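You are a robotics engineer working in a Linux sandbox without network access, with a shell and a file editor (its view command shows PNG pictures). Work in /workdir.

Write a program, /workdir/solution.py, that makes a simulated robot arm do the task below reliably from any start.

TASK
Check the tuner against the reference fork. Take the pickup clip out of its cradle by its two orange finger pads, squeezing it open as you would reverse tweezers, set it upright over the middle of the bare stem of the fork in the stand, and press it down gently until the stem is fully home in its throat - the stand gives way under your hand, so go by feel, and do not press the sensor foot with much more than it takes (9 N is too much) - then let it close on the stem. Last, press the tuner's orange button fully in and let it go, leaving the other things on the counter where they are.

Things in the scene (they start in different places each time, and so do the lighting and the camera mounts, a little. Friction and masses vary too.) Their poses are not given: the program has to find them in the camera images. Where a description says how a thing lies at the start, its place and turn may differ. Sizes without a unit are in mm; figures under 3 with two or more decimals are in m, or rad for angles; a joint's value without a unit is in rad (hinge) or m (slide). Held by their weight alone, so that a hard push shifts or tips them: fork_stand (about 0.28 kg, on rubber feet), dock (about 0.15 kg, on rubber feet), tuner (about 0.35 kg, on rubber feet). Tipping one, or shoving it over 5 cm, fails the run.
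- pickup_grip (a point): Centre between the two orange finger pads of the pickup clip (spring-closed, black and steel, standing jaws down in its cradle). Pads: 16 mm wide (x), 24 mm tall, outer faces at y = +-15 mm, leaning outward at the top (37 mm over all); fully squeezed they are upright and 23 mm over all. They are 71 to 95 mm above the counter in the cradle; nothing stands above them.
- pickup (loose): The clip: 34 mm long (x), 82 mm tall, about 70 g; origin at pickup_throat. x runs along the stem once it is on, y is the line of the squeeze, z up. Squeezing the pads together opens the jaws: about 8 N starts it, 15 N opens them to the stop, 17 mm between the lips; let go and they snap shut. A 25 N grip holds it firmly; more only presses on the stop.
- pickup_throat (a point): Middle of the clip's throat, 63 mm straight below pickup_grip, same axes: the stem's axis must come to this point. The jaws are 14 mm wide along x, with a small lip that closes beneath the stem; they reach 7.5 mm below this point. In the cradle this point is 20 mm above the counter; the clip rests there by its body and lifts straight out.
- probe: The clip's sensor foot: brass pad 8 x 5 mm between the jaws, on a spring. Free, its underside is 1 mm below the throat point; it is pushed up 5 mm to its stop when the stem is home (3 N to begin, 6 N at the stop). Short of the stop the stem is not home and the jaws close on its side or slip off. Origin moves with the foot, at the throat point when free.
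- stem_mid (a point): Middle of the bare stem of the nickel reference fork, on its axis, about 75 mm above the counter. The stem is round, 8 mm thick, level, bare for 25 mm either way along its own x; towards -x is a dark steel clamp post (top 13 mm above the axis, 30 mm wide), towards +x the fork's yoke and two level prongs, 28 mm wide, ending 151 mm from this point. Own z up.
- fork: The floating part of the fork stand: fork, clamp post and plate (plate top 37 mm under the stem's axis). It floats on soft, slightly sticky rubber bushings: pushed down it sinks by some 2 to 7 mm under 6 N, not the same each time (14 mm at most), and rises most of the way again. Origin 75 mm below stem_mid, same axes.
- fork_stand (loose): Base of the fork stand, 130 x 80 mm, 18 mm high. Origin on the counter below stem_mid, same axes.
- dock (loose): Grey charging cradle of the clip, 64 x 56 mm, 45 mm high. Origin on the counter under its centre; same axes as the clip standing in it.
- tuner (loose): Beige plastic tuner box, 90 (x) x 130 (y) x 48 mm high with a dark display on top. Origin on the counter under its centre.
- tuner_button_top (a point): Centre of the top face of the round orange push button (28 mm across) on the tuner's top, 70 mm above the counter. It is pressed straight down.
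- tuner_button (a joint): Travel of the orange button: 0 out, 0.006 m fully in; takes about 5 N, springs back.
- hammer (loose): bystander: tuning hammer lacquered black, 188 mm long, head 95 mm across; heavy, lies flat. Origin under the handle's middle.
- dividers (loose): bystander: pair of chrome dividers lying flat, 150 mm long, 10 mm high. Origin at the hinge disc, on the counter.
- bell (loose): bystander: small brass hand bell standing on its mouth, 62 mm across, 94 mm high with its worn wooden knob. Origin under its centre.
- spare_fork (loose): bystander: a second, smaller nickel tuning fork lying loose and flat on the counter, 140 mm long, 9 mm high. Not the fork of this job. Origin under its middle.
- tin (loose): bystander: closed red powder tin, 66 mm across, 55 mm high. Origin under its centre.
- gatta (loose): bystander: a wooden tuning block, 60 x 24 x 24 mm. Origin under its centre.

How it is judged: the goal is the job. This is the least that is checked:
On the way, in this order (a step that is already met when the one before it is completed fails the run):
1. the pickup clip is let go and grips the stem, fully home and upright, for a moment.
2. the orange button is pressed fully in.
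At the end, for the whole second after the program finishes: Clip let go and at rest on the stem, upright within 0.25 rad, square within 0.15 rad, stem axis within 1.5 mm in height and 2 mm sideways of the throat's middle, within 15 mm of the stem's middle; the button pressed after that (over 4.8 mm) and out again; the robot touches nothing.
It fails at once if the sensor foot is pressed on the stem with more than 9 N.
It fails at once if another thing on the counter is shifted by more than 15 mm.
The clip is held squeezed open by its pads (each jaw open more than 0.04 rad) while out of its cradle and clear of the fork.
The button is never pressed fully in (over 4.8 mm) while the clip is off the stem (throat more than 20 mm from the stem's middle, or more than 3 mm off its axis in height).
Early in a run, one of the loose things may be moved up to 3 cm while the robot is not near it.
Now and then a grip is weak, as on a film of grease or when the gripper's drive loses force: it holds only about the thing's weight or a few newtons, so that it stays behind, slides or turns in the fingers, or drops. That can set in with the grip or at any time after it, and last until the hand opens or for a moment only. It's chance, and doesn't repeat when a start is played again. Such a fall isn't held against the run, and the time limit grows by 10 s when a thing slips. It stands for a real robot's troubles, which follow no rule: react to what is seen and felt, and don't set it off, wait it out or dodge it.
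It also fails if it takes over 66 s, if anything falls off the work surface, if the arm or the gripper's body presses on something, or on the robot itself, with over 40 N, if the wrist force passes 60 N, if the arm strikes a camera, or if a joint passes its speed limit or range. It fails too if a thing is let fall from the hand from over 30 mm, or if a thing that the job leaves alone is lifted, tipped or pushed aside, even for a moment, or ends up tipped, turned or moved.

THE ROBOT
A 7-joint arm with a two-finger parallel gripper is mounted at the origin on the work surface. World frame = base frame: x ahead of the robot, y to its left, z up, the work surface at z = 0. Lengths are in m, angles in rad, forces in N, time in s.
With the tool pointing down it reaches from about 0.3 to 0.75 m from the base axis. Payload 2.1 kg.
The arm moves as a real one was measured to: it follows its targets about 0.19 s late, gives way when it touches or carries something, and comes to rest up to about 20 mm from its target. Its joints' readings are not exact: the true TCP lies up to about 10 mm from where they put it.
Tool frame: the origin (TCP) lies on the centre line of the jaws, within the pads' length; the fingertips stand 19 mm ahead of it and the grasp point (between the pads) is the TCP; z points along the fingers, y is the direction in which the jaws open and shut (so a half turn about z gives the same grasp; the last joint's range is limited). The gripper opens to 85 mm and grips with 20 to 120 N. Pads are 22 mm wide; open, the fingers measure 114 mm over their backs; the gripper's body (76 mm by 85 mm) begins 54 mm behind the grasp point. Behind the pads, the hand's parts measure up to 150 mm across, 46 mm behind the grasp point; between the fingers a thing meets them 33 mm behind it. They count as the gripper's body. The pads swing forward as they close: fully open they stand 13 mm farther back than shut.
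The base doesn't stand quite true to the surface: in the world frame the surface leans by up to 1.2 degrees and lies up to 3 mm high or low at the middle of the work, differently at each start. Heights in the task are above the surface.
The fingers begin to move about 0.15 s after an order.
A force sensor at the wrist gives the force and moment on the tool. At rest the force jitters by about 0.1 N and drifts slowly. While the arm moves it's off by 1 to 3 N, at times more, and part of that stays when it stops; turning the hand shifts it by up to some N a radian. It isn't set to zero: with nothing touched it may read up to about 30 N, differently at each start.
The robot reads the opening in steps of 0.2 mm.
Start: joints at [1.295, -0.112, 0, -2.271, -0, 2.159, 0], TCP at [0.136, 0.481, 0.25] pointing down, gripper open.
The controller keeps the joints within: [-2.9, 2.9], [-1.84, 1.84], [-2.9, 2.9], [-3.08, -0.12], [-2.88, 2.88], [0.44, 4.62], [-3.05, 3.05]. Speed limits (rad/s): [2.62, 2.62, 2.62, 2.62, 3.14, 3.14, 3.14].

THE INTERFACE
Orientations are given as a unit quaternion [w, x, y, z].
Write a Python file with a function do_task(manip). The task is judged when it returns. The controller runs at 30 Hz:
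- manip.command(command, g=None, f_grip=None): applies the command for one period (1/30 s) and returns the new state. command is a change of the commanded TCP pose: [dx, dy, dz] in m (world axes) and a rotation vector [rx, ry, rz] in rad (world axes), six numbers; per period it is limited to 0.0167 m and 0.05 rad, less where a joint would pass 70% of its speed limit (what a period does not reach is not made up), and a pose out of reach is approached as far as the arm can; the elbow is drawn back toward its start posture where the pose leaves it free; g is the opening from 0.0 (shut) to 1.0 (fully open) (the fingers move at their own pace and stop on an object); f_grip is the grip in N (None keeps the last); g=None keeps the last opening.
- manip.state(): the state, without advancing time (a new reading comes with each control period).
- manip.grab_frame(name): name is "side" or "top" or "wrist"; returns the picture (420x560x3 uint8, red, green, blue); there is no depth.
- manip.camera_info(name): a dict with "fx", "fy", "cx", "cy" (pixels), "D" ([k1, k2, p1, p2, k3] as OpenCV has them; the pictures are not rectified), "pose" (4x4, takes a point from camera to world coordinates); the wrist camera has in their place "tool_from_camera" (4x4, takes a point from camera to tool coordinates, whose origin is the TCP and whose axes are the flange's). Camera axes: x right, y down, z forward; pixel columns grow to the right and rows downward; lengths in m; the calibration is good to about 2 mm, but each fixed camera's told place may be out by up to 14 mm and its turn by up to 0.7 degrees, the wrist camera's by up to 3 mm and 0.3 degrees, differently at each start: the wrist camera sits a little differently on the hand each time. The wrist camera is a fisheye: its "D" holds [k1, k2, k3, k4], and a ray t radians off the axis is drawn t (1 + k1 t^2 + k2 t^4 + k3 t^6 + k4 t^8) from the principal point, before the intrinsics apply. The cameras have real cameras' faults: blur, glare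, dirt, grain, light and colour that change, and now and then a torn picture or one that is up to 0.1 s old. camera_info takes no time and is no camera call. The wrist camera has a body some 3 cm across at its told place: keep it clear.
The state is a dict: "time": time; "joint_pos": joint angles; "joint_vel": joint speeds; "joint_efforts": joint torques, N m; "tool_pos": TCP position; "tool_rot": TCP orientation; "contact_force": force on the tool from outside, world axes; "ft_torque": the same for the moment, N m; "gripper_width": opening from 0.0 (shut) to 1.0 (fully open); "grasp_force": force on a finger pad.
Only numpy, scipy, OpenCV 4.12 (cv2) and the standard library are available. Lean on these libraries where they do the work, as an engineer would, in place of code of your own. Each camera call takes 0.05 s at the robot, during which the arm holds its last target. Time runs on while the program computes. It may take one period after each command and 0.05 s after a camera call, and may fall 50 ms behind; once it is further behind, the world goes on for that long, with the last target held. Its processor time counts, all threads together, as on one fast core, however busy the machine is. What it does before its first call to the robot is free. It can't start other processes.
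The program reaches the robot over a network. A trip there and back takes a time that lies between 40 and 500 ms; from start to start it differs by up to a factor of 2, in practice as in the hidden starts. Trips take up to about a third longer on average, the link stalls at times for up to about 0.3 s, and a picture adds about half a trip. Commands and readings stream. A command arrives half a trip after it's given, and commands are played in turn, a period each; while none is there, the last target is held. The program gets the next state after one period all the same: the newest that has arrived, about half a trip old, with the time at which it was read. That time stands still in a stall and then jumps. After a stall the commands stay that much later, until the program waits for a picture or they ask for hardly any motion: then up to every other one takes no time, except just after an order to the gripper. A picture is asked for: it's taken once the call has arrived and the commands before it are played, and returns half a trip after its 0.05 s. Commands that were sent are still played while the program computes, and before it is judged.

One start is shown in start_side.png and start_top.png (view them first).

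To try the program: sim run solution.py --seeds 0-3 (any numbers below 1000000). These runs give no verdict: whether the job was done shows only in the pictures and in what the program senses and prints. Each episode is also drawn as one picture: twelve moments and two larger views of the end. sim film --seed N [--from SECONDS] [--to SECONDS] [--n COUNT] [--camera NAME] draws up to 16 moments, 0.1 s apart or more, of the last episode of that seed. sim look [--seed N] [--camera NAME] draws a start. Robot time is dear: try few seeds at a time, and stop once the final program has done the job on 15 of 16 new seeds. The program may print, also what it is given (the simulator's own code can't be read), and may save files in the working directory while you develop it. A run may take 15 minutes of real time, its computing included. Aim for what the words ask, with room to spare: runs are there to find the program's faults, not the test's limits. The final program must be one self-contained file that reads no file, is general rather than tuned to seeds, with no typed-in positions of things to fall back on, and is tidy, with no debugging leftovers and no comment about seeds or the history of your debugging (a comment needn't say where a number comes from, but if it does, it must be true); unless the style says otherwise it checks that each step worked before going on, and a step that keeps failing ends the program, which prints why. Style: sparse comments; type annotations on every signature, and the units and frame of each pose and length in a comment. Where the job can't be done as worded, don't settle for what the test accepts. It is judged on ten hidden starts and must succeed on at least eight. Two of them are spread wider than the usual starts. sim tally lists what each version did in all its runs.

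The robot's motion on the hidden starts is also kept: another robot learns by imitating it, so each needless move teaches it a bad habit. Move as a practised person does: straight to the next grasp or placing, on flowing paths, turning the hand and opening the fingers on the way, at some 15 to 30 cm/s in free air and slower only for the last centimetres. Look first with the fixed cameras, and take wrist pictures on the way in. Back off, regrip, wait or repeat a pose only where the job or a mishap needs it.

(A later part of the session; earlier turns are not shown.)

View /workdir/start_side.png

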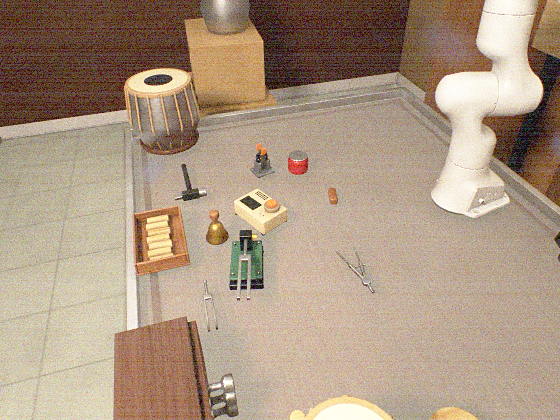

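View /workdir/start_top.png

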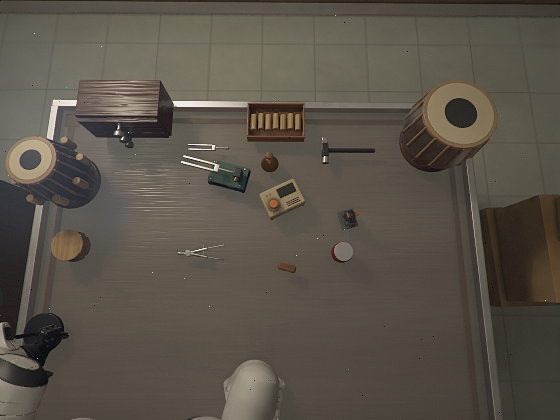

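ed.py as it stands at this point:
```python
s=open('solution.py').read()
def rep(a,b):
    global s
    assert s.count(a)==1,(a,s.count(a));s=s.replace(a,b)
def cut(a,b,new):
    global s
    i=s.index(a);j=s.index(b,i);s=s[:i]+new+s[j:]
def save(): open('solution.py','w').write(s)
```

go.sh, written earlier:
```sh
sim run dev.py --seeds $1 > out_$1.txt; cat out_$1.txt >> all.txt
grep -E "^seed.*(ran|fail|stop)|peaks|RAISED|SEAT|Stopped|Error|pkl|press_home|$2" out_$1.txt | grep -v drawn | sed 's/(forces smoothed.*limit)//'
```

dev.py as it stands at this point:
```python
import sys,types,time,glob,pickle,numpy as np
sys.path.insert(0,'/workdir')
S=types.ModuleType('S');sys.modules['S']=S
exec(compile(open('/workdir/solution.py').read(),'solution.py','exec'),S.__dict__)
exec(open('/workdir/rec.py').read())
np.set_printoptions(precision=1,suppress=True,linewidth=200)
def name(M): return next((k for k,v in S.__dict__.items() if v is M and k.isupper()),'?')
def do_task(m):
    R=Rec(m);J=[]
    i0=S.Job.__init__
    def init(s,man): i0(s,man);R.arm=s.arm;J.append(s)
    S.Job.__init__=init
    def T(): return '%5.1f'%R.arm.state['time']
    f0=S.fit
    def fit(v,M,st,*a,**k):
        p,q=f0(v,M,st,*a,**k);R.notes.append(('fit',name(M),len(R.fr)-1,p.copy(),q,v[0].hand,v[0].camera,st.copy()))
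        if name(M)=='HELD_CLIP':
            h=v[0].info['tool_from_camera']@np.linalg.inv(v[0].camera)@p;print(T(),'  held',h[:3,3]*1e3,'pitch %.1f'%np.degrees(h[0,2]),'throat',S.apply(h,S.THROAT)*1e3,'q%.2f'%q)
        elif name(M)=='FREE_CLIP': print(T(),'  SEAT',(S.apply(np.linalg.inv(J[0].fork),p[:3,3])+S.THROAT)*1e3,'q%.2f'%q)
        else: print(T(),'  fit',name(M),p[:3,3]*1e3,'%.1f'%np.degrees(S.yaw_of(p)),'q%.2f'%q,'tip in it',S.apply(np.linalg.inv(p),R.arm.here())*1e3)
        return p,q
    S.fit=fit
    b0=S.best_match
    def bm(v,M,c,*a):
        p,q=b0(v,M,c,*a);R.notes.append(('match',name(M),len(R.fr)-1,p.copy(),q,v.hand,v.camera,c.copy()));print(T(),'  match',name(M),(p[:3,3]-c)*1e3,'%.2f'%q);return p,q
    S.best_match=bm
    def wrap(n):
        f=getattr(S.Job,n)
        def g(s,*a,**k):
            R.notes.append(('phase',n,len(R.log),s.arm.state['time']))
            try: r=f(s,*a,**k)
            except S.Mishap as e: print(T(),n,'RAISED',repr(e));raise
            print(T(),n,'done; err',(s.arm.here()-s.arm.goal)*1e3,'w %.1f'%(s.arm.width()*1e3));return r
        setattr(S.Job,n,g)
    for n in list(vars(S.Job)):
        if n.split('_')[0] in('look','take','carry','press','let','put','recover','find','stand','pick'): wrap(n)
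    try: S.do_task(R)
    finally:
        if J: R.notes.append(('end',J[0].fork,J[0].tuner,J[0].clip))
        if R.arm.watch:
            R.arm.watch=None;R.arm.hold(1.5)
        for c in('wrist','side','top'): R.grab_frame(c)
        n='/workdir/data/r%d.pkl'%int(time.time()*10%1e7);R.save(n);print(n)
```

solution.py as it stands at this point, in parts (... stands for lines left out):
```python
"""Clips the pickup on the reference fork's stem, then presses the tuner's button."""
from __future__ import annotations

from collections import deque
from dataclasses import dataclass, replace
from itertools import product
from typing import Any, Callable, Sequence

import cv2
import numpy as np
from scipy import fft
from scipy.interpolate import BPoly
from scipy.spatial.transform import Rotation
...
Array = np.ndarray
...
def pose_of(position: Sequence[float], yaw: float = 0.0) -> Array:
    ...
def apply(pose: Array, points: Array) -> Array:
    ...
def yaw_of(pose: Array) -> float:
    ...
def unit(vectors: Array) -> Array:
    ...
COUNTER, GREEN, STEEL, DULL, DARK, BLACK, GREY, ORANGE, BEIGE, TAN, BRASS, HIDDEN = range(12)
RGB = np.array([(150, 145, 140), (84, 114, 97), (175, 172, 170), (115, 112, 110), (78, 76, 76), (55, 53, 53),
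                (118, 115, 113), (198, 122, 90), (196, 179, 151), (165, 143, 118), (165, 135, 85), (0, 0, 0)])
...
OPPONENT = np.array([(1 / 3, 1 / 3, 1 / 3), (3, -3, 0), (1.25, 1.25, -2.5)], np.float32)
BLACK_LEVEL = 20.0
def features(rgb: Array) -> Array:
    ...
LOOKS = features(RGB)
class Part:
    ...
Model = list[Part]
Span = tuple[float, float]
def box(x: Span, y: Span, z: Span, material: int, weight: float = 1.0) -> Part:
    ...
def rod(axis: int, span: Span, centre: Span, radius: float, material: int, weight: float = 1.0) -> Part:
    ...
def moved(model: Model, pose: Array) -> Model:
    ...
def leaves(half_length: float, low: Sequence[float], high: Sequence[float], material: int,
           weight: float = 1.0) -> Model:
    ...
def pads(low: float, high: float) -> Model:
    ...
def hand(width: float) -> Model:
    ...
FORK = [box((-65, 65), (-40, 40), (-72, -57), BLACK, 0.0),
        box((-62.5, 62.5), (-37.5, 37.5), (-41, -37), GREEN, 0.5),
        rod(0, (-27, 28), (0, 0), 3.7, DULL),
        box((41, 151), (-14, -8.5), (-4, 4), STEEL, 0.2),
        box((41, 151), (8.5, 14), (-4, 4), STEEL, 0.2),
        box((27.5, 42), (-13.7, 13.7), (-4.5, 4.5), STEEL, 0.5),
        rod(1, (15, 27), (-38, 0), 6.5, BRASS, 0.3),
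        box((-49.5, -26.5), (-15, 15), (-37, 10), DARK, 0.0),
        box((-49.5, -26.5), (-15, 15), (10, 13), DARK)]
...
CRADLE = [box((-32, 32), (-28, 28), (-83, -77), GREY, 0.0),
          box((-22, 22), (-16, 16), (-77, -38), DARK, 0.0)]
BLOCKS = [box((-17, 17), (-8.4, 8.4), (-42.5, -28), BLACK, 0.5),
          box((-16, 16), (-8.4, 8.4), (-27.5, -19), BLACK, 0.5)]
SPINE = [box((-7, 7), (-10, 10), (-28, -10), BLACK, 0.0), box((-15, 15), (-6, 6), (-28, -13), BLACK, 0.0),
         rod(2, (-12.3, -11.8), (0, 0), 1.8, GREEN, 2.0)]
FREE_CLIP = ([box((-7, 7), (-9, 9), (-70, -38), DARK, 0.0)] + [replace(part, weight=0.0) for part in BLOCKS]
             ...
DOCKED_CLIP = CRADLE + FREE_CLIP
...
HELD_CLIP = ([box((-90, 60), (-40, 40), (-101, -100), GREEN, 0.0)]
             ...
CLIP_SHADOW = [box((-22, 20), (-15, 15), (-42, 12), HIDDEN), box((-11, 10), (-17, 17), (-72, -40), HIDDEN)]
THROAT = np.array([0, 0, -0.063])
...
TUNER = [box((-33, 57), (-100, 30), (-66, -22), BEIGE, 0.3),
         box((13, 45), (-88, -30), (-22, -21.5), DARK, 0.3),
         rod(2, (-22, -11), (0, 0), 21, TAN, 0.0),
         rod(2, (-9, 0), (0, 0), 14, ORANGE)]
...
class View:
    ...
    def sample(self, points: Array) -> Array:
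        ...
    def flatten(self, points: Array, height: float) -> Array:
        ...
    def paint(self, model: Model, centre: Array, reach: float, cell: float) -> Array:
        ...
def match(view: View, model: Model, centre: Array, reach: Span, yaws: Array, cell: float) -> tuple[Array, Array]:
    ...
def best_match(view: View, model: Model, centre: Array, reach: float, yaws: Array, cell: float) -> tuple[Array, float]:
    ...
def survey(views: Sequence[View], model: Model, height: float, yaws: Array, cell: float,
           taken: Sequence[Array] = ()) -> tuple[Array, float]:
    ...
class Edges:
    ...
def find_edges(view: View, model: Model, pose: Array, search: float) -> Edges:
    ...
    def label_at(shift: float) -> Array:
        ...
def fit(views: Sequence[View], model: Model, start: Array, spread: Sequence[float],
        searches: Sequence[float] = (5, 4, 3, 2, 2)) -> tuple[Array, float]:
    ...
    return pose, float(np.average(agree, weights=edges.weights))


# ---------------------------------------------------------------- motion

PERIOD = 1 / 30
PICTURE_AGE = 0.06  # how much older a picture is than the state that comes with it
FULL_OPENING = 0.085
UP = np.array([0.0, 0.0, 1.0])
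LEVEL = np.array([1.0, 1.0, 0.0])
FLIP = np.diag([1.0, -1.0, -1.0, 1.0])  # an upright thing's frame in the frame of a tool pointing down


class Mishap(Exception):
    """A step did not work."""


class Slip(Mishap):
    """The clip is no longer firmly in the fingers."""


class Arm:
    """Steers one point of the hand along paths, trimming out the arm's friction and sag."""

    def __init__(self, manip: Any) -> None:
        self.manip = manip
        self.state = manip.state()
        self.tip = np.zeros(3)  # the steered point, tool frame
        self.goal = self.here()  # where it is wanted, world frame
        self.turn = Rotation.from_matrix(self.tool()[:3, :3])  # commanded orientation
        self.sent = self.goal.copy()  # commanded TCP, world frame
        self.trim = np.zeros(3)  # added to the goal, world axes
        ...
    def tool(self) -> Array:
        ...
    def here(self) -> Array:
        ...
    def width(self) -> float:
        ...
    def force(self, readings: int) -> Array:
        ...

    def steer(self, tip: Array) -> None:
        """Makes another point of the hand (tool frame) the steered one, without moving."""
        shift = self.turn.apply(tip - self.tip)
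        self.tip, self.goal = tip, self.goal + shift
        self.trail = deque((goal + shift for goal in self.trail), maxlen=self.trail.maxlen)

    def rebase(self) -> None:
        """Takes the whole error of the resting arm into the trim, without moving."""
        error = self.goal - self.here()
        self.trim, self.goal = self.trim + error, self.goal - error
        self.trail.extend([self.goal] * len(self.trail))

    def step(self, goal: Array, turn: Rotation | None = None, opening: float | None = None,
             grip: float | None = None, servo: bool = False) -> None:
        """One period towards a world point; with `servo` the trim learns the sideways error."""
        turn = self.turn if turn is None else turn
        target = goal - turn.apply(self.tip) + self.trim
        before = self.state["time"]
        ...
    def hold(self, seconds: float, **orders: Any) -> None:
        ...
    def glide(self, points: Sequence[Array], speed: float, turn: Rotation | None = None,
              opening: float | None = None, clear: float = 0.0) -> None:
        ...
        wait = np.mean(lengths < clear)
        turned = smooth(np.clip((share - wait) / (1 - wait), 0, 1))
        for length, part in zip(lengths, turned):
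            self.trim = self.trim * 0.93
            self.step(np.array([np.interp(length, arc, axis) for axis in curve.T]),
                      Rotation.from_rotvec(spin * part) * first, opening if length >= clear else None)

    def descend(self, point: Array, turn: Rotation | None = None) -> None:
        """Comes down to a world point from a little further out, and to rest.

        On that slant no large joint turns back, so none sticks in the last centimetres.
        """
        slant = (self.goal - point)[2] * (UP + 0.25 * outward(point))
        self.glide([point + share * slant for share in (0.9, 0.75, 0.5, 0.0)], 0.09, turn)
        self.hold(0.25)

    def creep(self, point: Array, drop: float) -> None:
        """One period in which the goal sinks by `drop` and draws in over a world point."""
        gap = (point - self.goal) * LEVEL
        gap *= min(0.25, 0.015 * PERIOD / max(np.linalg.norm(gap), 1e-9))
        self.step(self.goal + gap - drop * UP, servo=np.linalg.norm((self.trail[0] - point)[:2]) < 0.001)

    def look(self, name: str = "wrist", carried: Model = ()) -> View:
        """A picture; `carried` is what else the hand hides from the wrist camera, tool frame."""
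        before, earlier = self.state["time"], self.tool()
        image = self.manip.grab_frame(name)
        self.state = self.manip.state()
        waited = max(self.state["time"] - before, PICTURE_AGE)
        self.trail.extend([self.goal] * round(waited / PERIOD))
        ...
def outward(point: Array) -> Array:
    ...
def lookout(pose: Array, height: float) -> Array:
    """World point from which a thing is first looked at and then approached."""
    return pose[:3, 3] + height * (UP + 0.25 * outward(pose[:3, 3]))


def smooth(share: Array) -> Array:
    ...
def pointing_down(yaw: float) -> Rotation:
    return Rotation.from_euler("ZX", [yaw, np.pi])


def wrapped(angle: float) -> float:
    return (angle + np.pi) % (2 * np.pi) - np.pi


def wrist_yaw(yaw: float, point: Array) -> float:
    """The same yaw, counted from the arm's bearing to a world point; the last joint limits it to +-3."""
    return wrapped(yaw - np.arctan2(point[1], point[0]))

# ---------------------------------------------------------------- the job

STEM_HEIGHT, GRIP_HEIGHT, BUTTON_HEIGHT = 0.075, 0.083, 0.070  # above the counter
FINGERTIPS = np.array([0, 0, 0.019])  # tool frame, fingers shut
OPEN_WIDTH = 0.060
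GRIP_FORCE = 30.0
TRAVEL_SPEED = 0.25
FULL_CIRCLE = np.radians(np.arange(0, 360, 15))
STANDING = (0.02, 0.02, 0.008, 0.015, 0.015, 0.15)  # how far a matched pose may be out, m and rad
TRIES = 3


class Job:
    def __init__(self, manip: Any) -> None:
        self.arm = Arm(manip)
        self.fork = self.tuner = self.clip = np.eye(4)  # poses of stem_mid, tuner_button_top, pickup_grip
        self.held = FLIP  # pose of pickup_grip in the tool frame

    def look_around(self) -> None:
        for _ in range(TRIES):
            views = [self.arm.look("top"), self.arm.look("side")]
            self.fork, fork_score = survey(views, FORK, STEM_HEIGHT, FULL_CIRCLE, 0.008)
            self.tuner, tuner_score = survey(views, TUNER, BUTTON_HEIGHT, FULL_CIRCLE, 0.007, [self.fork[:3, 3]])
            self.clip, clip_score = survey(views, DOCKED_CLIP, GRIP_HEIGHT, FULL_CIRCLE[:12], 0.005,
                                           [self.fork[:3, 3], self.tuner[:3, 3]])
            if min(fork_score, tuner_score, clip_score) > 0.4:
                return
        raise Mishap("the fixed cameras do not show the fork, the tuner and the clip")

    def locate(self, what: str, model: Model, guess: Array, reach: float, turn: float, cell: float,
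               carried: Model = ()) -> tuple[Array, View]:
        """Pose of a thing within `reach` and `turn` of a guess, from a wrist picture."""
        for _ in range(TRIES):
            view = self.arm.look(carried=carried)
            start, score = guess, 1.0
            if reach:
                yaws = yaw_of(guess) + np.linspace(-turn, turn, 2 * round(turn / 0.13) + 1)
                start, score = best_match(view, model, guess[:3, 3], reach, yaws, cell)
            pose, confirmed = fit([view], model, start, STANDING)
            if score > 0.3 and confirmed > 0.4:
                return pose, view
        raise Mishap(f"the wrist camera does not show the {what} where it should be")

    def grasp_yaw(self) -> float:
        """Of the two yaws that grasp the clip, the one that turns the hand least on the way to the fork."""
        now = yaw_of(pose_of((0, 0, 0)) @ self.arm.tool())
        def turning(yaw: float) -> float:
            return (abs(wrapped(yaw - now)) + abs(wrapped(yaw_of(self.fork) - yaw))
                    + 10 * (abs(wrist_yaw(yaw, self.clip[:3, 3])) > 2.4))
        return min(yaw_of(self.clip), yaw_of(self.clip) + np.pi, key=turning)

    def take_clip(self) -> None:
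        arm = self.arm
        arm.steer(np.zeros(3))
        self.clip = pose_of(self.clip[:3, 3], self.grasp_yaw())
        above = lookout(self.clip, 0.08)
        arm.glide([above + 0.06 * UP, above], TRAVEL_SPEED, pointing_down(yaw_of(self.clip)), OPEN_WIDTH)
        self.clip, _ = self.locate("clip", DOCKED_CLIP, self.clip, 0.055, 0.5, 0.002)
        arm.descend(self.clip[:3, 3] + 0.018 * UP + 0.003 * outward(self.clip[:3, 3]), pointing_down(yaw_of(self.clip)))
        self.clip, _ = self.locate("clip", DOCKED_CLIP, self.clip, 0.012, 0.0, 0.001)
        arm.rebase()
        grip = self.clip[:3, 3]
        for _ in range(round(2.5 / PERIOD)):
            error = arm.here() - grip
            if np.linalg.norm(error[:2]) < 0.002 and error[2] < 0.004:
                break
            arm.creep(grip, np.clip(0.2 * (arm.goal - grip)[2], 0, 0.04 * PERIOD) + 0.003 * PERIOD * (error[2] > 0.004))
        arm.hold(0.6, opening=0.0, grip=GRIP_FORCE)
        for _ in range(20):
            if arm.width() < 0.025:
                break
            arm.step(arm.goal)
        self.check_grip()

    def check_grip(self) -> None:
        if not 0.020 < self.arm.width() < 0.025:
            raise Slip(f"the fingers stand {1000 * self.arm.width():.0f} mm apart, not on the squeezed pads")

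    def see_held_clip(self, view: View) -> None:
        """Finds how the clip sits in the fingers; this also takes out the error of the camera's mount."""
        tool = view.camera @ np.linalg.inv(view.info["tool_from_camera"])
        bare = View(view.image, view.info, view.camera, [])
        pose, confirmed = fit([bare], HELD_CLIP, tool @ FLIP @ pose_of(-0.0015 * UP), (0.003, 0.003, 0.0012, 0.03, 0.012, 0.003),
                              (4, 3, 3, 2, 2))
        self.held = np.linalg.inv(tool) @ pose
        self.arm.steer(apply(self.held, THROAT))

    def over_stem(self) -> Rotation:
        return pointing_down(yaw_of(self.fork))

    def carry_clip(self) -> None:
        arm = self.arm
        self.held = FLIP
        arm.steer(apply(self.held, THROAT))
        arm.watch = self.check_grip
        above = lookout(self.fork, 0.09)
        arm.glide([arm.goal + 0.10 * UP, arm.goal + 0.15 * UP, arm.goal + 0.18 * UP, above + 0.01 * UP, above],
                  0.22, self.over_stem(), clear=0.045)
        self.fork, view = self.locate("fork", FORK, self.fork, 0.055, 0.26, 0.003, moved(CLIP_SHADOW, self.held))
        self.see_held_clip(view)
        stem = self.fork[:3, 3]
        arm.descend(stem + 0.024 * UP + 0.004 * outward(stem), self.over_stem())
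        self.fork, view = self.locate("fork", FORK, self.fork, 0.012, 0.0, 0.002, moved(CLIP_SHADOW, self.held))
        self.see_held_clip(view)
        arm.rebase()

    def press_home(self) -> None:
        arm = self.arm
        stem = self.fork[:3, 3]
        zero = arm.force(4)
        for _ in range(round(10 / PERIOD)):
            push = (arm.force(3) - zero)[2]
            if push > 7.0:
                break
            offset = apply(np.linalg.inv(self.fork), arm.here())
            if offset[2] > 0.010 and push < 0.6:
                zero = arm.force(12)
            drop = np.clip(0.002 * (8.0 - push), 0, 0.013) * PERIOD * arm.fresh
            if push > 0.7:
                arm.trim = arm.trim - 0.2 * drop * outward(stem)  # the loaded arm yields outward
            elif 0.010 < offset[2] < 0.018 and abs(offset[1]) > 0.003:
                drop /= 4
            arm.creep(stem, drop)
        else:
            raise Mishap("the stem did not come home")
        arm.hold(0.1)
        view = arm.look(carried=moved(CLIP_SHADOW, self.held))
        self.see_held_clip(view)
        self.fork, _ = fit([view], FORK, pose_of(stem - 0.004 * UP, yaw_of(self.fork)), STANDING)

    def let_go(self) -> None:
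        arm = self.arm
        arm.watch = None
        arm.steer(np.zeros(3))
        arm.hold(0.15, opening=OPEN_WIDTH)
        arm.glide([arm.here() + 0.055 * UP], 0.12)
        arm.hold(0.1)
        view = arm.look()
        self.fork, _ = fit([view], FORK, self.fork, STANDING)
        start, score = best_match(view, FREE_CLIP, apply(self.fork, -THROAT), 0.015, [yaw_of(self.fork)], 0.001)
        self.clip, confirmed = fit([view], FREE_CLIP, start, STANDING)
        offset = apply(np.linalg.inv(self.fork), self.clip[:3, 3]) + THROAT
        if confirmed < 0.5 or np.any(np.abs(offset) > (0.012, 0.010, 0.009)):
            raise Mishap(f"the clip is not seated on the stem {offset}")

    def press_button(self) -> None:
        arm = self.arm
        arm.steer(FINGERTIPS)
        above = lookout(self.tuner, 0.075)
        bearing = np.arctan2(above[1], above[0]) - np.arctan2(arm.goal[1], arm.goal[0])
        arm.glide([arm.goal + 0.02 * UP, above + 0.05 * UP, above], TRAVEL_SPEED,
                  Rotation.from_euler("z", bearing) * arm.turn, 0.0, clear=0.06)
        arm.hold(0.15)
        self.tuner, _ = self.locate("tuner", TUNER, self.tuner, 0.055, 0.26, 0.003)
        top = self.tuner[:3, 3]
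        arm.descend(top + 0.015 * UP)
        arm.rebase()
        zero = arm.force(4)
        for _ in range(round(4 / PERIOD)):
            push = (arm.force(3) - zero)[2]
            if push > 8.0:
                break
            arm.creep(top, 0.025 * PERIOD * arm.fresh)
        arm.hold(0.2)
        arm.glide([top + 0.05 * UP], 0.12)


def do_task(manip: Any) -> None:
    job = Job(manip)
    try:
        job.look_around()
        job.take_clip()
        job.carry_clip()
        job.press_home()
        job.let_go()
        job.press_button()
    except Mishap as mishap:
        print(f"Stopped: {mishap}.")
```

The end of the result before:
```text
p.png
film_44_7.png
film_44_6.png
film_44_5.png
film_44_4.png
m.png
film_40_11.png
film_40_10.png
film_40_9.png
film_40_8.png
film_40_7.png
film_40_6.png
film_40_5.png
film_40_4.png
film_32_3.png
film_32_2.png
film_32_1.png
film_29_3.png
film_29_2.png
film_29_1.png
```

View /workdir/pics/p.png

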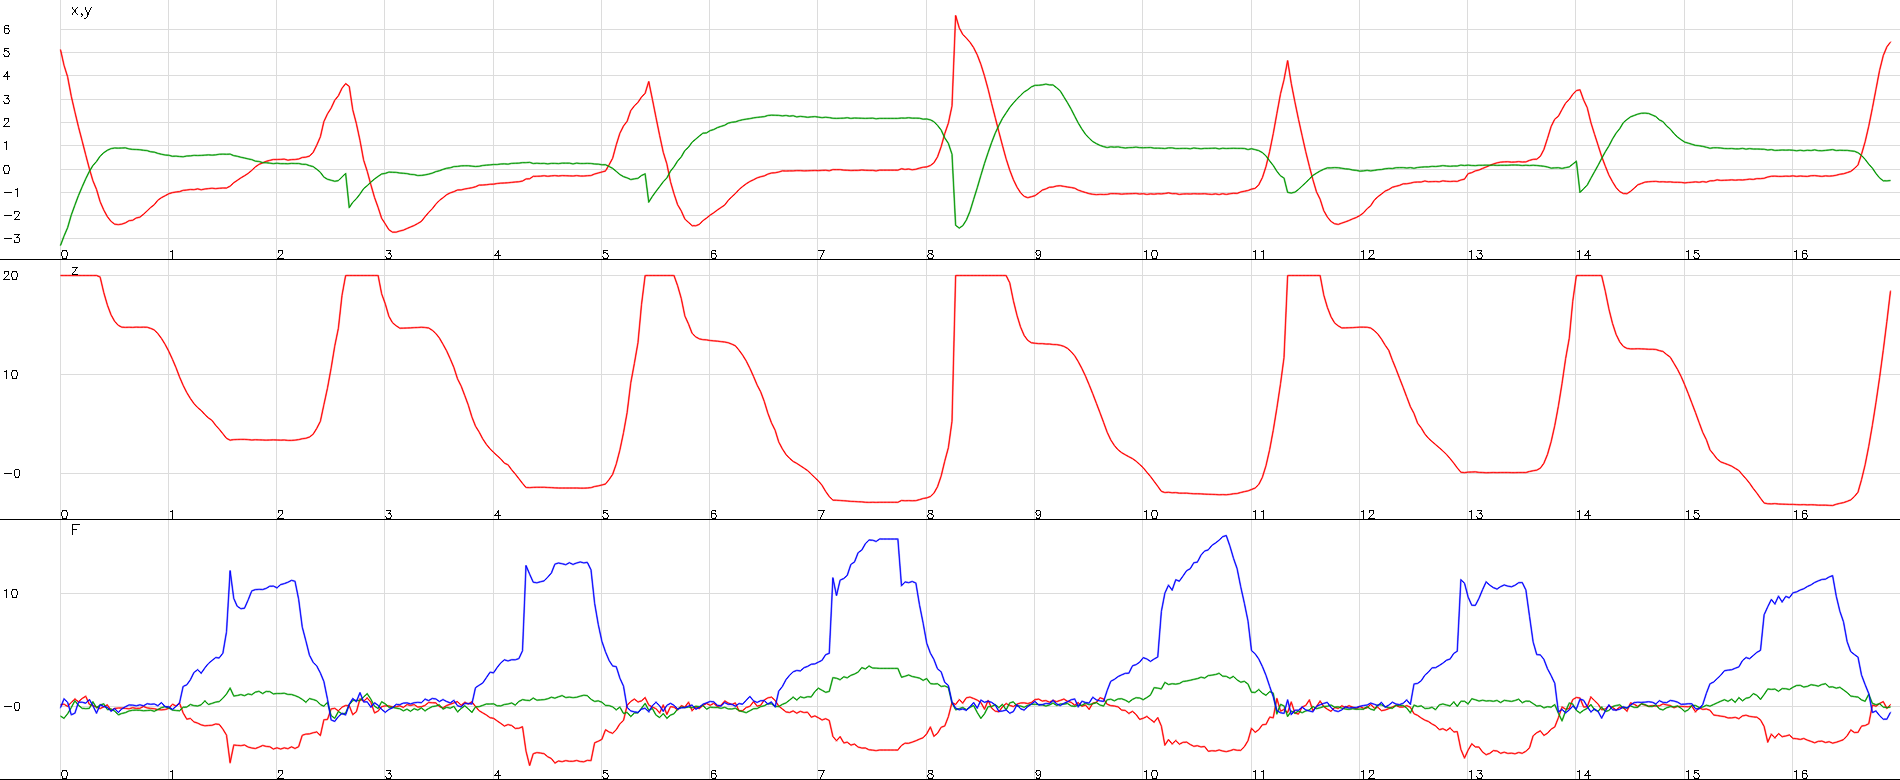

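```bash
cd /workdir; python3 - <<'E'
from ed import *
import ed
cut("class Mishap(","class Arm:",'''class Mishap(Exception):
    """A step failed and cannot be put right."""


class Setback(Exception):
    """A step failed, and the arm has backed off so that it can be tried again."""


class Slip(Exception):
    """The clip is no longer held firmly."""


''')
cut("    def rebase(","    def step(",'''    def rebase(self) -> None:
        """Takes the whole error of the resting arm into the trim, without moving."""
        error = self.goal - self.here()
        self.trim, self.goal = self.trim + error, self.goal - error
        self.trail.extend([self.goal] * len(self.trail))

''')
cut("    def descend(","    def look(",'''    def descend(self, point: Array, turn: Rotation | None = None) -> None:
        """Comes down to a world point from a little further out.

        On that slant no large joint turns back, so none sticks in the last centimetres.
        """
        slant = (self.goal - point)[2] * (UP + SLANT * outward(point))
        self.glide([point + share * slant for share in (0.9, 0.75, 0.5, 0.0)], 0.09, turn)

    def creep(self, point: Array, drop: float, loaded: bool = False) -> None:
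        """One period in which the goal sinks by `drop` and draws in over a world point."""
        gap = (point - self.goal) * LEVEL
        gap *= min(0.25, 0.015 * PERIOD / max(np.linalg.norm(gap), 1e-9))
        if loaded:
            self.trim = self.trim - 0.2 * drop * outward(point)  # pressing down, the arm yields outward
        self.step(self.goal + gap - drop * UP, servo=np.linalg.norm((self.trail[0] - point)[:2]) < 0.001)

''')
rep("height * (UP + 0.25 * outward(","height * (UP + SLANT * outward(")
rep("FULL_OPENING = 0.085\n","FULL_OPENING = 0.085\nSLANT = 0.25  # inward run of an approach per unit of its fall\n")
ed.s=ed.s[:ed.s.index("STEM_HEIGHT, GRIP_HEIGHT")]+'''STEM_HEIGHT, GRIP_HEIGHT, BUTTON_HEIGHT = 0.075, 0.083, 0.070  # above the counter
FINGERTIPS = np.array([0, 0, 0.019])  # tool frame, fingers shut
USUAL_GRIP = FLIP @ pose_of((0, 0, -0.0015))  # pose of pickup_grip in the tool frame
FOOT = THROAT - (0, 0.0006, 0)  # clip frame; where the foot is felt to be, against where it is seen
OPEN_WIDTH, SQUEEZED_WIDTH = 0.060, (0.020, 0.025)
GRIP_FORCE = 30.0
HOME_FORCE = 7.0  # the foot is at its stop from 6 N, and 9 N is too much
BUTTON_FORCE = 8.0
TRAVEL_SPEED = 0.25
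FULL_CIRCLE = np.radians(np.arange(0, 360, 15))
STANDING = (0.02, 0.02, 0.008, 0.015, 0.015, 0.15)  # how far a matched pose may be out, as for fit()
TRIES = 3


class Job:
    def __init__(self, manip: Any) -> None:
        self.arm = Arm(manip)
        self.fork = self.tuner = self.clip = np.eye(4)  # poses of stem_mid, tuner_button_top, docked pickup_grip
        self.held: Array | None = None  # pose of pickup_grip in the tool frame, while the clip is held
        self.aim = 0.0  # shift along the fork's y, learnt when the foot slides off the stem

    def look_around(self) -> None:
        for _ in range(TRIES):
            views = [self.arm.look("top"), self.arm.look("side")]
            self.fork, fork_score = survey(views, FORK, STEM_HEIGHT, FULL_CIRCLE, 0.008)
            self.tuner, tuner_score = survey(views, TUNER, BUTTON_HEIGHT, FULL_CIRCLE, 0.007, [self.fork[:3, 3]])
            self.clip, clip_score = survey(views, DOCKED_CLIP, GRIP_HEIGHT, FULL_CIRCLE[:12], 0.005,
                                           [self.fork[:3, 3], self.tuner[:3, 3]])
            if min(fork_score, tuner_score, clip_score) > 0.35:
                return
        raise Mishap("the fixed cameras do not show the fork, the tuner and the clip")

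    def locate(self, what: str, model: Model, guess: Array, reach: float, turn: float, cell: float) -> tuple[Array, View]:
        """Pose of a thing within about `reach` and `turn` of a guess, and the wrist picture that showed it."""
        carried = [] if self.held is None else moved(CLIP_SHADOW, self.held)
        found = []
        for wider in range(1, TRIES + 1):
            view = self.arm.look(carried=carried)
            yaws = yaw_of(guess) + 0.13 * np.arange(-round(wider * turn / 0.13), round(wider * turn / 0.13) + 1)
            start, score = best_match(view, model, guess[:3, 3], reach * np.sqrt(wider), yaws, cell)
            pose, confirmed = fit([view], model, start, STANDING)
            found.append((confirmed * (score > 0.25), pose, view))
            best = max(found, key=lambda entry: entry[0])
            if best[0] > 0.7 - 0.15 * (wider - 1):
                return best[1], best[2]
        raise Mishap(f"the wrist camera does not show the {what} where it should be")

    def grasp_yaw(self) -> float:
        """Of the two yaws that grasp the clip, the one that turns the hand least on the way to the fork."""
        def turning(yaw: float) -> float:
            near_limit = abs(wrapped(yaw - bearing(self.clip[:3, 3]))) > 2.3
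            return (abs(wrapped(yaw - yaw_of(self.arm.tool()))) + abs(wrapped(yaw_of(self.fork) - yaw))
                    + 10 * near_limit)
        return min(yaw_of(self.clip), yaw_of(self.clip) + np.pi, key=turning)

    def take_clip(self) -> None:
        arm = self.arm
        arm.steer(np.zeros(3))
        self.clip = pose_of(self.clip[:3, 3], self.grasp_yaw())
        above = lookout(self.clip, 0.08)
        far = min(1.0, np.linalg.norm((above - arm.goal)[:2]) / 0.2)
        arm.glide([above + 0.06 * far * UP, above], TRAVEL_SPEED, pointing_down(yaw_of(self.clip)), OPEN_WIDTH)
        self.clip, _ = self.locate("clip", DOCKED_CLIP, self.clip, 0.065, 0.5, 0.002)
        grip = self.clip[:3, 3]
        arm.descend(grip + 0.018 * UP + 0.003 * outward(grip), pointing_down(yaw_of(self.clip)))
        arm.hold(0.25)
        self.clip, _ = self.locate("clip", DOCKED_CLIP, self.clip, 0.01, 0.0, 0.001)
        arm.rebase()
        grip = self.clip[:3, 3]
        for _ in range(round(1.8 / PERIOD)):
            along, across, height = apply(np.linalg.inv(self.clip), arm.here())
            if abs(along) < 0.003 and abs(across) < 0.002 and height < 0.004:
                break
            drop = np.clip(0.2 * (arm.goal - grip)[2], 0, 0.04 * PERIOD)
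            arm.creep(grip, drop + 0.003 * PERIOD * (height > 0.004))
        self.squeeze(OPEN_WIDTH)

    def squeeze(self, opening: float) -> None:
        """Closes the fingers on the pads; if these are not pressed to their stop, opens so far and tries again."""
        arm = self.arm
        for _ in range(TRIES):
            arm.hold(0.4, opening=0.0, grip=GRIP_FORCE)
            for _ in range(round(0.9 / PERIOD)):
                if arm.width() < SQUEEZED_WIDTH[1]:
                    break
                arm.step(arm.goal)
            arm.hold(0.1)
            if SQUEEZED_WIDTH[0] < arm.width() < SQUEEZED_WIDTH[1]:
                self.held = USUAL_GRIP
                arm.steer(apply(self.held, FOOT))
                arm.watch = self.check_grip
                return
            missed = arm.width() < SQUEEZED_WIDTH[0]
            arm.hold(0.7, opening=opening)
            if missed:
                raise Setback("the fingers missed the pads")
        raise Mishap("the gripper does not squeeze the clip open")

    def check_grip(self) -> None:
        if not SQUEEZED_WIDTH[0] < self.arm.width() < SQUEEZED_WIDTH[1]:
            raise Slip(f"the fingers stand {1000 * self.arm.width():.0f} mm apart")

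    def release(self, opening: float, seconds: float) -> None:
        self.held = self.arm.watch = None
        self.arm.steer(np.zeros(3))
        self.arm.hold(seconds, opening=opening)

    def see_held_clip(self, view: View) -> None:
        """Finds how the clip sits in the fingers, which also cancels the error of the camera's mount."""
        in_hand = View(view.image, view.info, FLIP @ view.info["tool_from_camera"], [])
        usual = FLIP @ USUAL_GRIP
        searches = (4, 3, 3, 2, 2)
        pose, confirmed = fit([in_hand], HELD_CLIP, usual, (0.003, 0.003, 0.0012, 0.03, 0.012, 0.003), searches)
        if confirmed < 0.7:
            margin = 0.12
            for slid, pitch in product((-0.008, 0, 0.008, 0.016), (-0.2, 0, 0.2)):
                start = usual @ pose_of(-slid * UP)
                start[:3, :3] = Rotation.from_euler("y", pitch).as_matrix()
                other, share = fit([in_hand], HELD_CLIP, start, (0.005, 0.003, 0.004, 0.03, 0.1, 0.003))
                if share > confirmed + margin:
                    pose, confirmed, margin = other, share, 0.0
        if confirmed < 0.3:
            raise Slip("the clip is not seen in its place between the fingers")
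        self.held = FLIP @ pose
        self.arm.steer(apply(self.held, FOOT))

    def over_stem(self) -> Rotation:
        """Orientation of the hand that holds the clip upright and square to the stem."""
        return Rotation.from_matrix(pose_of((0, 0, 0), yaw_of(self.fork))[:3, :3] @ self.held[:3, :3].T)

    def carry_clip(self) -> None:
        arm = self.arm
        above = lookout(self.fork, 0.09)
        if np.linalg.norm((above - arm.goal)[:2]) > 0.05:
            path = [arm.goal + height * UP for height in (0.10, 0.15, 0.18)] + [above + 0.01 * UP, above]
        else:
            path = [above * UP + arm.goal * LEVEL, above]
        arm.glide(path, 0.22, self.over_stem(), clear=0.045)
        self.fork, view = self.locate("fork", FORK, self.fork, 0.065, 0.26, 0.003)
        self.see_held_clip(view)
        stem = self.fork[:3, 3]
        arm.descend(stem + 0.024 * UP + 0.004 * outward(stem), self.over_stem())
        arm.hold(0.25)
        self.fork, view = self.locate("fork", FORK, self.fork, 0.008, 0.0, 0.002)
        self.see_held_clip(view)
        arm.rebase()

    def press_home(self) -> None:
        """Lowers the foot on the stem and presses, ever more slowly, until the force says that it is home."""
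        arm = self.arm
        target = self.fork @ pose_of((0, self.aim, 0))
        zero = arm.force(4)
        touch = None  # where the foot met the stem, in the frame of the target
        for _ in range(round(10 / PERIOD)):
            push = (arm.force(3) - zero)[2]
            place = apply(np.linalg.inv(target), arm.here())
            if touch is None and push > 0.7:
                touch = place
            elif touch is None and place[2] > 0.010:
                zero = arm.force(12)
            if touch is not None and push < 0.3 and place[2] > 0.003:
                touch = None
            self.check_press(place, touch, push)
            if push > HOME_FORCE:
                arm.hold(0.1)
                return
            drop = np.clip(0.002 * (HOME_FORCE + 1 - push), 0, 0.013) * PERIOD * arm.fresh
            if touch is None and 0.010 < place[2] < 0.018 and abs(place[1]) > 0.003:
                drop /= 4  # the jaws would meet the stem
            arm.creep(target[:3, 3], drop, loaded=touch is not None)
        self.lift_off("the stem did not come home")

    def check_press(self, place: Array, touch: Array | None, push: float) -> None:
        """`place` and `touch` are where the foot is and where it met the stem, in the frame aimed at."""
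        if touch is None:
            if place[2] < -0.004:
                raise Slip("the foot is not felt on the stem")
            return
        slide = place[1] - touch[1]
        if abs(slide) > 0.002 and abs(place[1]) > 0.0015:
            self.aim -= 0.001 * np.sign(slide)
            self.lift_off("the foot slid off the stem")
        sunk = touch[2] - place[2]
        if sunk > 0.004 + 0.0014 * push + 0.0017 * np.clip(push - 2.5, 0, 3):  # softest stand, plus the foot
            raise Slip("the clip slides up between the fingers")
        if push > HOME_FORCE - 1.5 and sunk < 0.003:
            self.lift_off("the clip stands on something other than its foot")

    def lift_off(self, reason: str) -> NoReturn:
        arm = self.arm
        arm.goal, arm.trim = arm.here() * LEVEL + arm.goal * UP, arm.trim + (arm.goal - arm.here()) * LEVEL
        arm.glide([arm.here() + 0.03 * UP], 0.04)
        raise Setback(reason)

    def let_go(self) -> None:
        """Lets the clip close on the stem, and checks from above that it stands there fully shut."""
        arm = self.arm
        grip = apply(arm.tool(), self.held[:3, 3])
        self.release(OPEN_WIDTH, 0.15)
        arm.glide([arm.here() + 0.055 * UP], 0.12)
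        arm.hold(0.1)
        for _ in range(TRIES):
            view = arm.look()
            fork, _ = fit([view], FORK, self.fork, STANDING)
            start, score = best_match(view, FREE_CLIP, apply(fork, -THROAT), 0.015, np.array([yaw_of(fork)]), 0.001)
            clip, confirmed = fit([view], FREE_CLIP, start, STANDING)
            # Jaws that are not shut keep the pads closer together, so that these seem to be lower.
            offset = apply(np.linalg.inv(fork), clip[:3, 3]) + THROAT
            if confirmed > 0.5 and np.all(np.abs(offset) < (0.014, 0.012, 0.011)):
                return
        if score < 0.4 or confirmed < 0.4:
            raise Mishap("the clip has toppled off the stem")
        arm.descend(grip + 0.006 * UP)
        arm.hold(0.3)
        self.squeeze(OPEN_WIDTH)
        raise Setback("the clip was not home on the stem")

    def recover(self) -> None:
        """After a slip: grips the clip anew on the stem if it is there, otherwise in its cradle."""
        arm = self.arm
        arm.watch = None
        place = apply(np.linalg.inv(self.fork), arm.here())
        on_stem = np.linalg.norm(place[:2]) < 0.01 and place[2] < 0.007
        if on_stem:
            caging = 0.042  # the fingers just clear the pads, so that the clip cannot topple
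            grip = apply(self.fork, (*place[:2], 0.004) - THROAT) - apply(self.held, FOOT) * 0
            self.release(caging, 0.1)
            arm.glide([arm.goal * LEVEL + grip * UP], 0.05)
            arm.hold(0.2)
            self.squeeze(caging)
            return
        arm.hold(0.4)
        if SQUEEZED_WIDTH[0] < arm.width() < SQUEEZED_WIDTH[1] and self.firm_again:
            arm.watch = self.check_grip
        elif arm.width() > SQUEEZED_WIDTH[0]:
            self.put_back()
        else:
            self.release(OPEN_WIDTH, 0.0)

    def put_back(self) -> None:
        pass

    def put_clip_on_stem(self) -> None:
        for _ in range(TRIES + 1):
            try:
                if self.held is None:
                    self.take_clip()
                self.carry_clip()
                self.press_home()
                self.let_go()
                return
            except Slip as slip:
                print(f"The clip slipped: {slip}.")
                self.recover()
            except Setback as setback:
                print(f"Trying again: {setback}.")
        raise Mishap("the clip could not be seated on the stem")

    def press_button(self) -> None:
        arm = self.arm
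        arm.steer(FINGERTIPS)
        above = lookout(self.tuner, 0.08)
        swing = Rotation.from_euler("z", bearing(above) - bearing(arm.goal))
        arm.glide([arm.goal + 0.02 * UP, above + 0.05 * UP, above], TRAVEL_SPEED, swing * arm.turn, 0.0, clear=0.06)
        for _ in range(TRIES):
            arm.hold(0.15)
            self.tuner, _ = self.locate("tuner", TUNER, self.tuner, 0.065, 0.26, 0.003)
            top = self.tuner[:3, 3]
            arm.descend(top + 0.018 * UP)
            zero = arm.force(15)
            heights = [arm.here()[2]]  # of the fingertips, from the last moment before they touch
            for _ in range(round(3 / PERIOD)):
                push = (arm.force(2) - zero)[2]
                heights = heights * (push > 1.5) + [arm.here()[2]]
                if push > BUTTON_FORCE:
                    break
                arm.creep(top, 0.025 * PERIOD * arm.fresh, loaded=push > 1.5)
            if push > BUTTON_FORCE and heights[0] - heights[-1] > 0.0025:
                arm.glide([top + 0.06 * UP], 0.12)
                return
            arm.glide([lookout(self.tuner, 0.08)], 0.12)
        raise Mishap("the button does not go in")


def do_task(manip: Any) -> None:
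    job = Job(manip)
    try:
        job.look_around()
        job.put_clip_on_stem()
        job.press_button()
    except Mishap as mishap:
        print(f"Stopped: {mishap}.")
'''
cut("def wrist_yaw(","# ---------------------------------------------------------------- the job",'''def bearing(point: Array) -> float:
    """Direction of a world point from the base axis."""
    return float(np.arctan2(point[1], point[0]))


''')
rep("Callable, Sequence","Callable, NoReturn, Sequence")
cut("    def recover(","    def put_clip_on_stem",'''    def recover(self) -> None:
        """After a slip: grips the clip anew on the stem if it is there, else leaves it in its cradle."""
        arm = self.arm
        arm.watch = None
        place = apply(np.linalg.inv(self.fork), arm.here())
        if np.linalg.norm(place[:2]) < 0.01 and place[2] < 0.007:
            caging = 0.042  # the fingers just clear the pads, so that the clip cannot topple
            self.release(caging, 0.1)
            arm.glide([arm.goal * LEVEL + (self.fork[:3, 3] - THROAT + 0.006 * UP) * UP], 0.05)
            arm.hold(0.2)
            self.squeeze(caging)
            return
        pried_open = arm.width() > SQUEEZED_WIDTH[1]
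        arm.hold(0.4)
        if pried_open and SQUEEZED_WIDTH[0] < arm.width() < SQUEEZED_WIDTH[1]:
            arm.watch = self.check_grip
        elif arm.width() > SQUEEZED_WIDTH[0]:
            self.put_back()
        else:
            self.release(OPEN_WIDTH, 0.0)

    def put_back(self) -> None:
        """Lowers the clip into its cradle until that takes its weight, and lets go."""
        arm = self.arm
        arm.steer(self.held[:3, 3])
        grip = self.clip[:3, 3]
        if np.linalg.norm((grip - arm.goal)[:2]) > 0.02:
            above = lookout(self.clip, 0.11)
            arm.glide([arm.goal * LEVEL + (grip + 0.18 * UP) * UP, above + 0.03 * UP, above], 0.15,
                      pointing_down(yaw_of(self.clip)), clear=0.02)
        if arm.goal[2] > grip[2] + 0.07:
            arm.descend(grip + 0.05 * UP + 0.002 * outward(grip), pointing_down(yaw_of(self.clip)))
            arm.hold(0.4)
        arm.rebase()
        zero = arm.force(8)
        while arm.goal[2] > grip[2] - 0.01 and (arm.force(3) - zero)[2] < 2.0:
            arm.creep(grip, 0.025 * PERIOD)
        self.release(OPEN_WIDTH, 0.3)

''')
save()
E
sed -i "s/'stand','pick'/'squeeze','lift'/; s/except S.Mishap as e/except Exception as e/" dev.py
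sed -i 's/RAISED|SEAT/RAISED|slipped|Trying|SEAT/' go.sh
bash go.sh 12-19 'held|q0\.[0-6]'
```

```text
seed 12: stopped at 21.21 s: the program stopped with an error, or used up its computing time (21.21 s, 0.23 s of it while the program computed)
  peaks : {'wrist_N': 7.48, 'joint_speed': 0.29}
    TypeError: can't multiply sequence by non-int of type 'numpy.bool'
     10.4   held [0.2 1.  2.2] pitch -1.1 throat [ 1.3  1.5 65.2] q0.72
     11.9   held [0.4 1.2 2.6] pitch -1.4 throat [ 2.   1.2 65.6] q0.76
     16.9 press_home done; err [ 0.2  0.3 16.1] w 21.9
     18.3   fit FORK [644.5 114.   80.7] 69.4 q0.65 tip in it [ -2.7  -7.5 108.2]
     18.3   SEAT [-3.8 -1.5 -1.6] q0.90
     20.6 press_button RAISED TypeError("can't multiply sequence by non-int of type 'numpy.bool'")
    /workdir/data/r2191087.pkl
seed 13: stopped at 21.86 s: the program stopped with an error, or used up its computing time (21.86 s, 0.42 s of it while the program computed)
  peaks : {'wrist_N': 7.34, 'joint_speed': 0.28}
    TypeError: can't multiply sequence by non-int of type 'numpy.bool'
     10.0   held [ 0.3 -0.9  1.1] pitch 0.0 throat [ 0.2  0.2 64.1] q0.75
     11.7   held [ 0.5 -0.7  1.4] pitch 0.0 throat [ 0.4  0.6 64.4] q0.68
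     11.7   held [-1.  -1.1 -0.5] pitch -1.8 throat [ 1.   0.3 62.4] q0.71
     11.7   held [-0.1 -0.9  0.5] pitch -0.3 throat [ 0.2  0.3 63.5] q0.66
     11.7   held [ 0.  -0.9  0.7] pitch -0.2 throat [ 0.3  0.3 63.7] q0.66
     11.7   held [ 0.3 -0.8  1.3] pitch -0.2 throat [ 0.5  0.4 64.2] q0.71
     11.7   held [ 0.7 -0.7  1.7] pitch 0.1 throat [ 0.6  0.6 64.7] q0.67
     11.7   held [ 0.7 -0.6  1.8] pitch 0.2 throat [ 0.5  0.6 64.8] q0.67
     11.7   held [ 1.  -0.5  2.5] pitch 0.3 throat [ 0.7  0.5 65.4] q0.68
     11.7   held [ 1.1 -0.5  2.6] pitch 0.2 throat [ 0.9  0.7 65.6] q0.68
     11.7   held [ 1.4 -0.4  3. ] pitch 0.4 throat [ 1.   0.7 65.9] q0.68
     11.7   held [ 2.  -0.2  4. ] pitch 0.7 throat [ 1.2  0.8 67. ] q0.70
     11.7   held [ 2.  -0.2  4. ] pitch 0.8 throat [ 1.2  0.8 67. ] q0.69
     11.7   held [ 1.5 -0.3  5.1] pitch 10.8 throat [-10.4  -0.3  67. ] q0.27
     17.1 press_home done; err [-0.3  0.1 16.3] w 22.0
     18.4   fit FORK [645.1  37.   77.9] 74.8 q0.65 tip in it [ -2.5  -5.4 109.1]
     18.4   SEAT [-1.8 -0.5 -4.4] q0.96
     21.0 press_button RAISED TypeError("can't multiply sequence by non-int of type 'numpy.bool'")
    /workdir/data/r2191138.pkl
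seed 14: stopped at 21.08 s: the program stopped with an error, or used up its computing time (21.08 s, 0.35 s of it while the program computed)
  peaks : {'wrist_N': 8.51, 'joint_speed': 0.23}
    TypeError: can't multiply sequence by non-int of type 'numpy.bool'
      8.7   fit FORK [717.8  65.5  81.3] 113.7 q0.67 tip in it [27.6  6.6 80. ]
      8.9   held [0.4 0.1 1.1] pitch 0.2 throat [ 0.2  1.9 64.1] q0.78
     10.6   held [0.4 0.1 1.2] pitch -0.0 throat [ 0.4  1.7 64.2] q0.83
     15.6 press_home done; err [-0.1 -0.2 15.7] w 22.2
     16.9   fit FORK [714.2  64.6  79.2] 112.5 q0.55 tip in it [ -7.5  -6.4 108.1]
     16.9   SEAT [-3.5 -1.1 -4. ] q0.89
     20.6 press_button RAISED TypeError("can't multiply sequence by non-int of type 'numpy.bool'")
    /workdir/data/r2191099.pkl
seed 15: stopped at 21.55 s: the program stopped with an error, or used up its computing time (21.55 s, 0.33 s of it while the program computed)
  peaks : {'wrist_N': 8.91, 'joint_speed': 0.3}
    TypeError: can't multiply sequence by non-int of type 'numpy.bool'
      9.1   held [-0.1  3.5  1.1] pitch -0.6 throat [ 0.5  1.  64.1] q0.79
     10.7   held [-0.4  3.3  0.8] pitch -0.5 throat [ 0.2  0.7 63.7] q0.75
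     15.8 press_home done; err [ 0.2 -0.2 12.8] w 22.4
     17.1   fit FORK [711.7 170.7  82.8] 60.4 q0.68 tip in it [  0.1  -0.3 106.6]
     17.1   SEAT [-2.6 -1.3 -3.2] q0.87
     19.7   fit TUNER [ 592.3 -313.2   64.9] 35.0 q0.68 tip in it [12.8 12.6 82.2]
     19.8   fit TUNER [ 592.7 -313.7   67. ] 35.5 q0.69 tip in it [15.5 13.9 80. ]
     21.0 press_button RAISED TypeError("can't multiply sequence by non-int of type 'numpy.bool'")
    /workdir/data/r2191109.pkl
seed 16: stopped at 23.37 s: the program stopped with an error, or used up its computing time (23.37 s, 0.21 s of it while the program computed)
  peaks : {'wrist_N': 8.04, 'joint_speed': 0.38}
    TypeError: can't multiply sequence by non-int of type 'numpy.bool'
     11.8   held [0.4 0.8 1.2] pitch 0.3 throat [ 0.1  1.8 64.2] q0.75
     13.3   held [0.8 1.  1.9] pitch 0.5 throat [ 0.3  2.2 64.9] q0.77
     18.4 press_home done; err [-0.9 -0.1 16.3] w 21.9
     19.8   fit FORK [655.6 120.1  82. ] 79.9 q0.58 tip in it [ -3.8  -5.4 109.3]
     19.8   SEAT [-1.8 -1.1 -1.9] q0.90
     22.6 press_button RAISED TypeError("can't multiply sequence by non-int of type 'numpy.bool'")
    /workdir/data/r2191529.pkl
seed 17: stopped at 20.60 s: the program stopped with an error, or used up its computing time (20.6 s, 0.23 s of it while the program computed)
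  peaks : {'wrist_N': 8.02, 'joint_speed': 0.23}
    TypeError: can't multiply sequence by non-int of type 'numpy.bool'
      9.0   held [-0.5  1.1  1.9] pitch -0.4 throat [-0.1  1.8 64.9] q0.77
     10.6   held [-0.5  1.2  2. ] pitch -0.4 throat [-0.   1.7 65. ] q0.83
     15.8 press_home done; err [ 0.2  0.  16.6] w 22.0
     17.1   fit FORK [625.5  44.2  80.9] 81.8 q0.68 tip in it [ -0.6  -3.4 110.4]
     17.1   SEAT [-2.8 -0.2 -2. ] q0.91
     20.1 press_button RAISED TypeError("can't multiply sequence by non-int of type 'numpy.bool'")
    /workdir/data/r2191501.pkl
seed 18: stopped at 21.97 s: the program stopped with an error, or used up its computing time (21.97 s, 0.41 s of it while the program computed)
  peaks : {'wrist_N': 9.71, 'joint_speed': 0.27}
    TypeError: can't multiply sequence by non-int of type 'numpy.bool'
      9.9   held [0.8 0.1 2.8] pitch -0.4 throat [ 1.2  1.1 65.8] q0.64
      9.9   held [0.8 0.2 3.6] pitch -1.9 throat [ 2.8  1.6 66.5] q0.71
      9.9   held [1.  0.3 3.8] pitch -1.6 throat [ 2.8  1.6 66.8] q0.69
      9.9   held [1.1 0.3 4.1] pitch -1.5 throat [ 2.7  1.6 67.1] q0.72
      9.9   held [1.5 0.5 4.8] pitch -1.6 throat [ 3.2  1.6 67.8] q0.69
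      9.9   held [1.6 0.5 4.9] pitch -1.6 throat [ 3.3  1.6 67.9] q0.71
      9.9   held [1.7 0.6 5. ] pitch -1.4 throat [ 3.2  1.7 68. ] q0.70
      9.9   held [2.1 0.7 6. ] pitch -1.4 throat [ 3.6  1.7 69. ] q0.72
      9.9   held [2.2 0.7 6. ] pitch -1.2 throat [ 3.5  1.8 69. ] q0.72
      9.9   held [2.3 0.7 6.1] pitch -1.0 throat [ 3.4  1.7 69.1] q0.72
      9.9   held [2.9 1.  7.2] pitch -0.9 throat [ 3.9  1.8 70.2] q0.71
      9.9   held [2.9 1.  7.2] pitch -0.8 throat [ 3.7  1.8 70.2] q0.72
      9.9   held [3.  1.  7.3] pitch -0.5 throat [ 3.6  1.7 70.3] q0.72
     11.6   held [1.  0.2 3. ] pitch -1.2 throat [ 2.2  1.3 66. ] q0.76
     16.5 press_home done; err [ 0.4  0.1 15.4] w 22.0
     17.9   fit FORK [539.7 100.1  80.1] 63.4 q0.65 tip in it [ -2.3  -5.9 112.3]
     17.9   SEAT [-2.7 -1.9 -2.9] q0.81
     21.4 press_button RAISED TypeError("can't multiply sequence by non-int of type 'numpy.bool'")
    /workdir/data/r2191536.pkl
seed 19: stopped at 22.83 s: the program stopped with an error, or used up its computing time (22.83 s, 0.23 s of it while the program computed)
  peaks : {'wrist_N': 10.11, 'joint_speed': 0.27}
    TypeError: can't multiply sequence by non-int of type 'numpy.bool'
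     10.4   held [0.4 2.3 2.1] pitch -0.8 throat [ 1.3  0.5 65.1] q0.83
     11.9   held [0.5 2.3 2.2] pitch -1.0 throat [ 1.6  0.5 65.1] q0.77
     17.1 press_home done; err [ 0.4  0.1 16.1] w 22.0
     18.4   fit FORK [510.4 222.2  83.9] 61.6 q0.64 tip in it [  1.4  -3.2 104.2]
     18.4   SEAT [-2.3 -1.5  0.7] q0.88
     22.3 press_button RAISED TypeError("can't multiply sequence by non-int of type 'numpy.bool'")
    /workdir/data/r2191600.pkl
```

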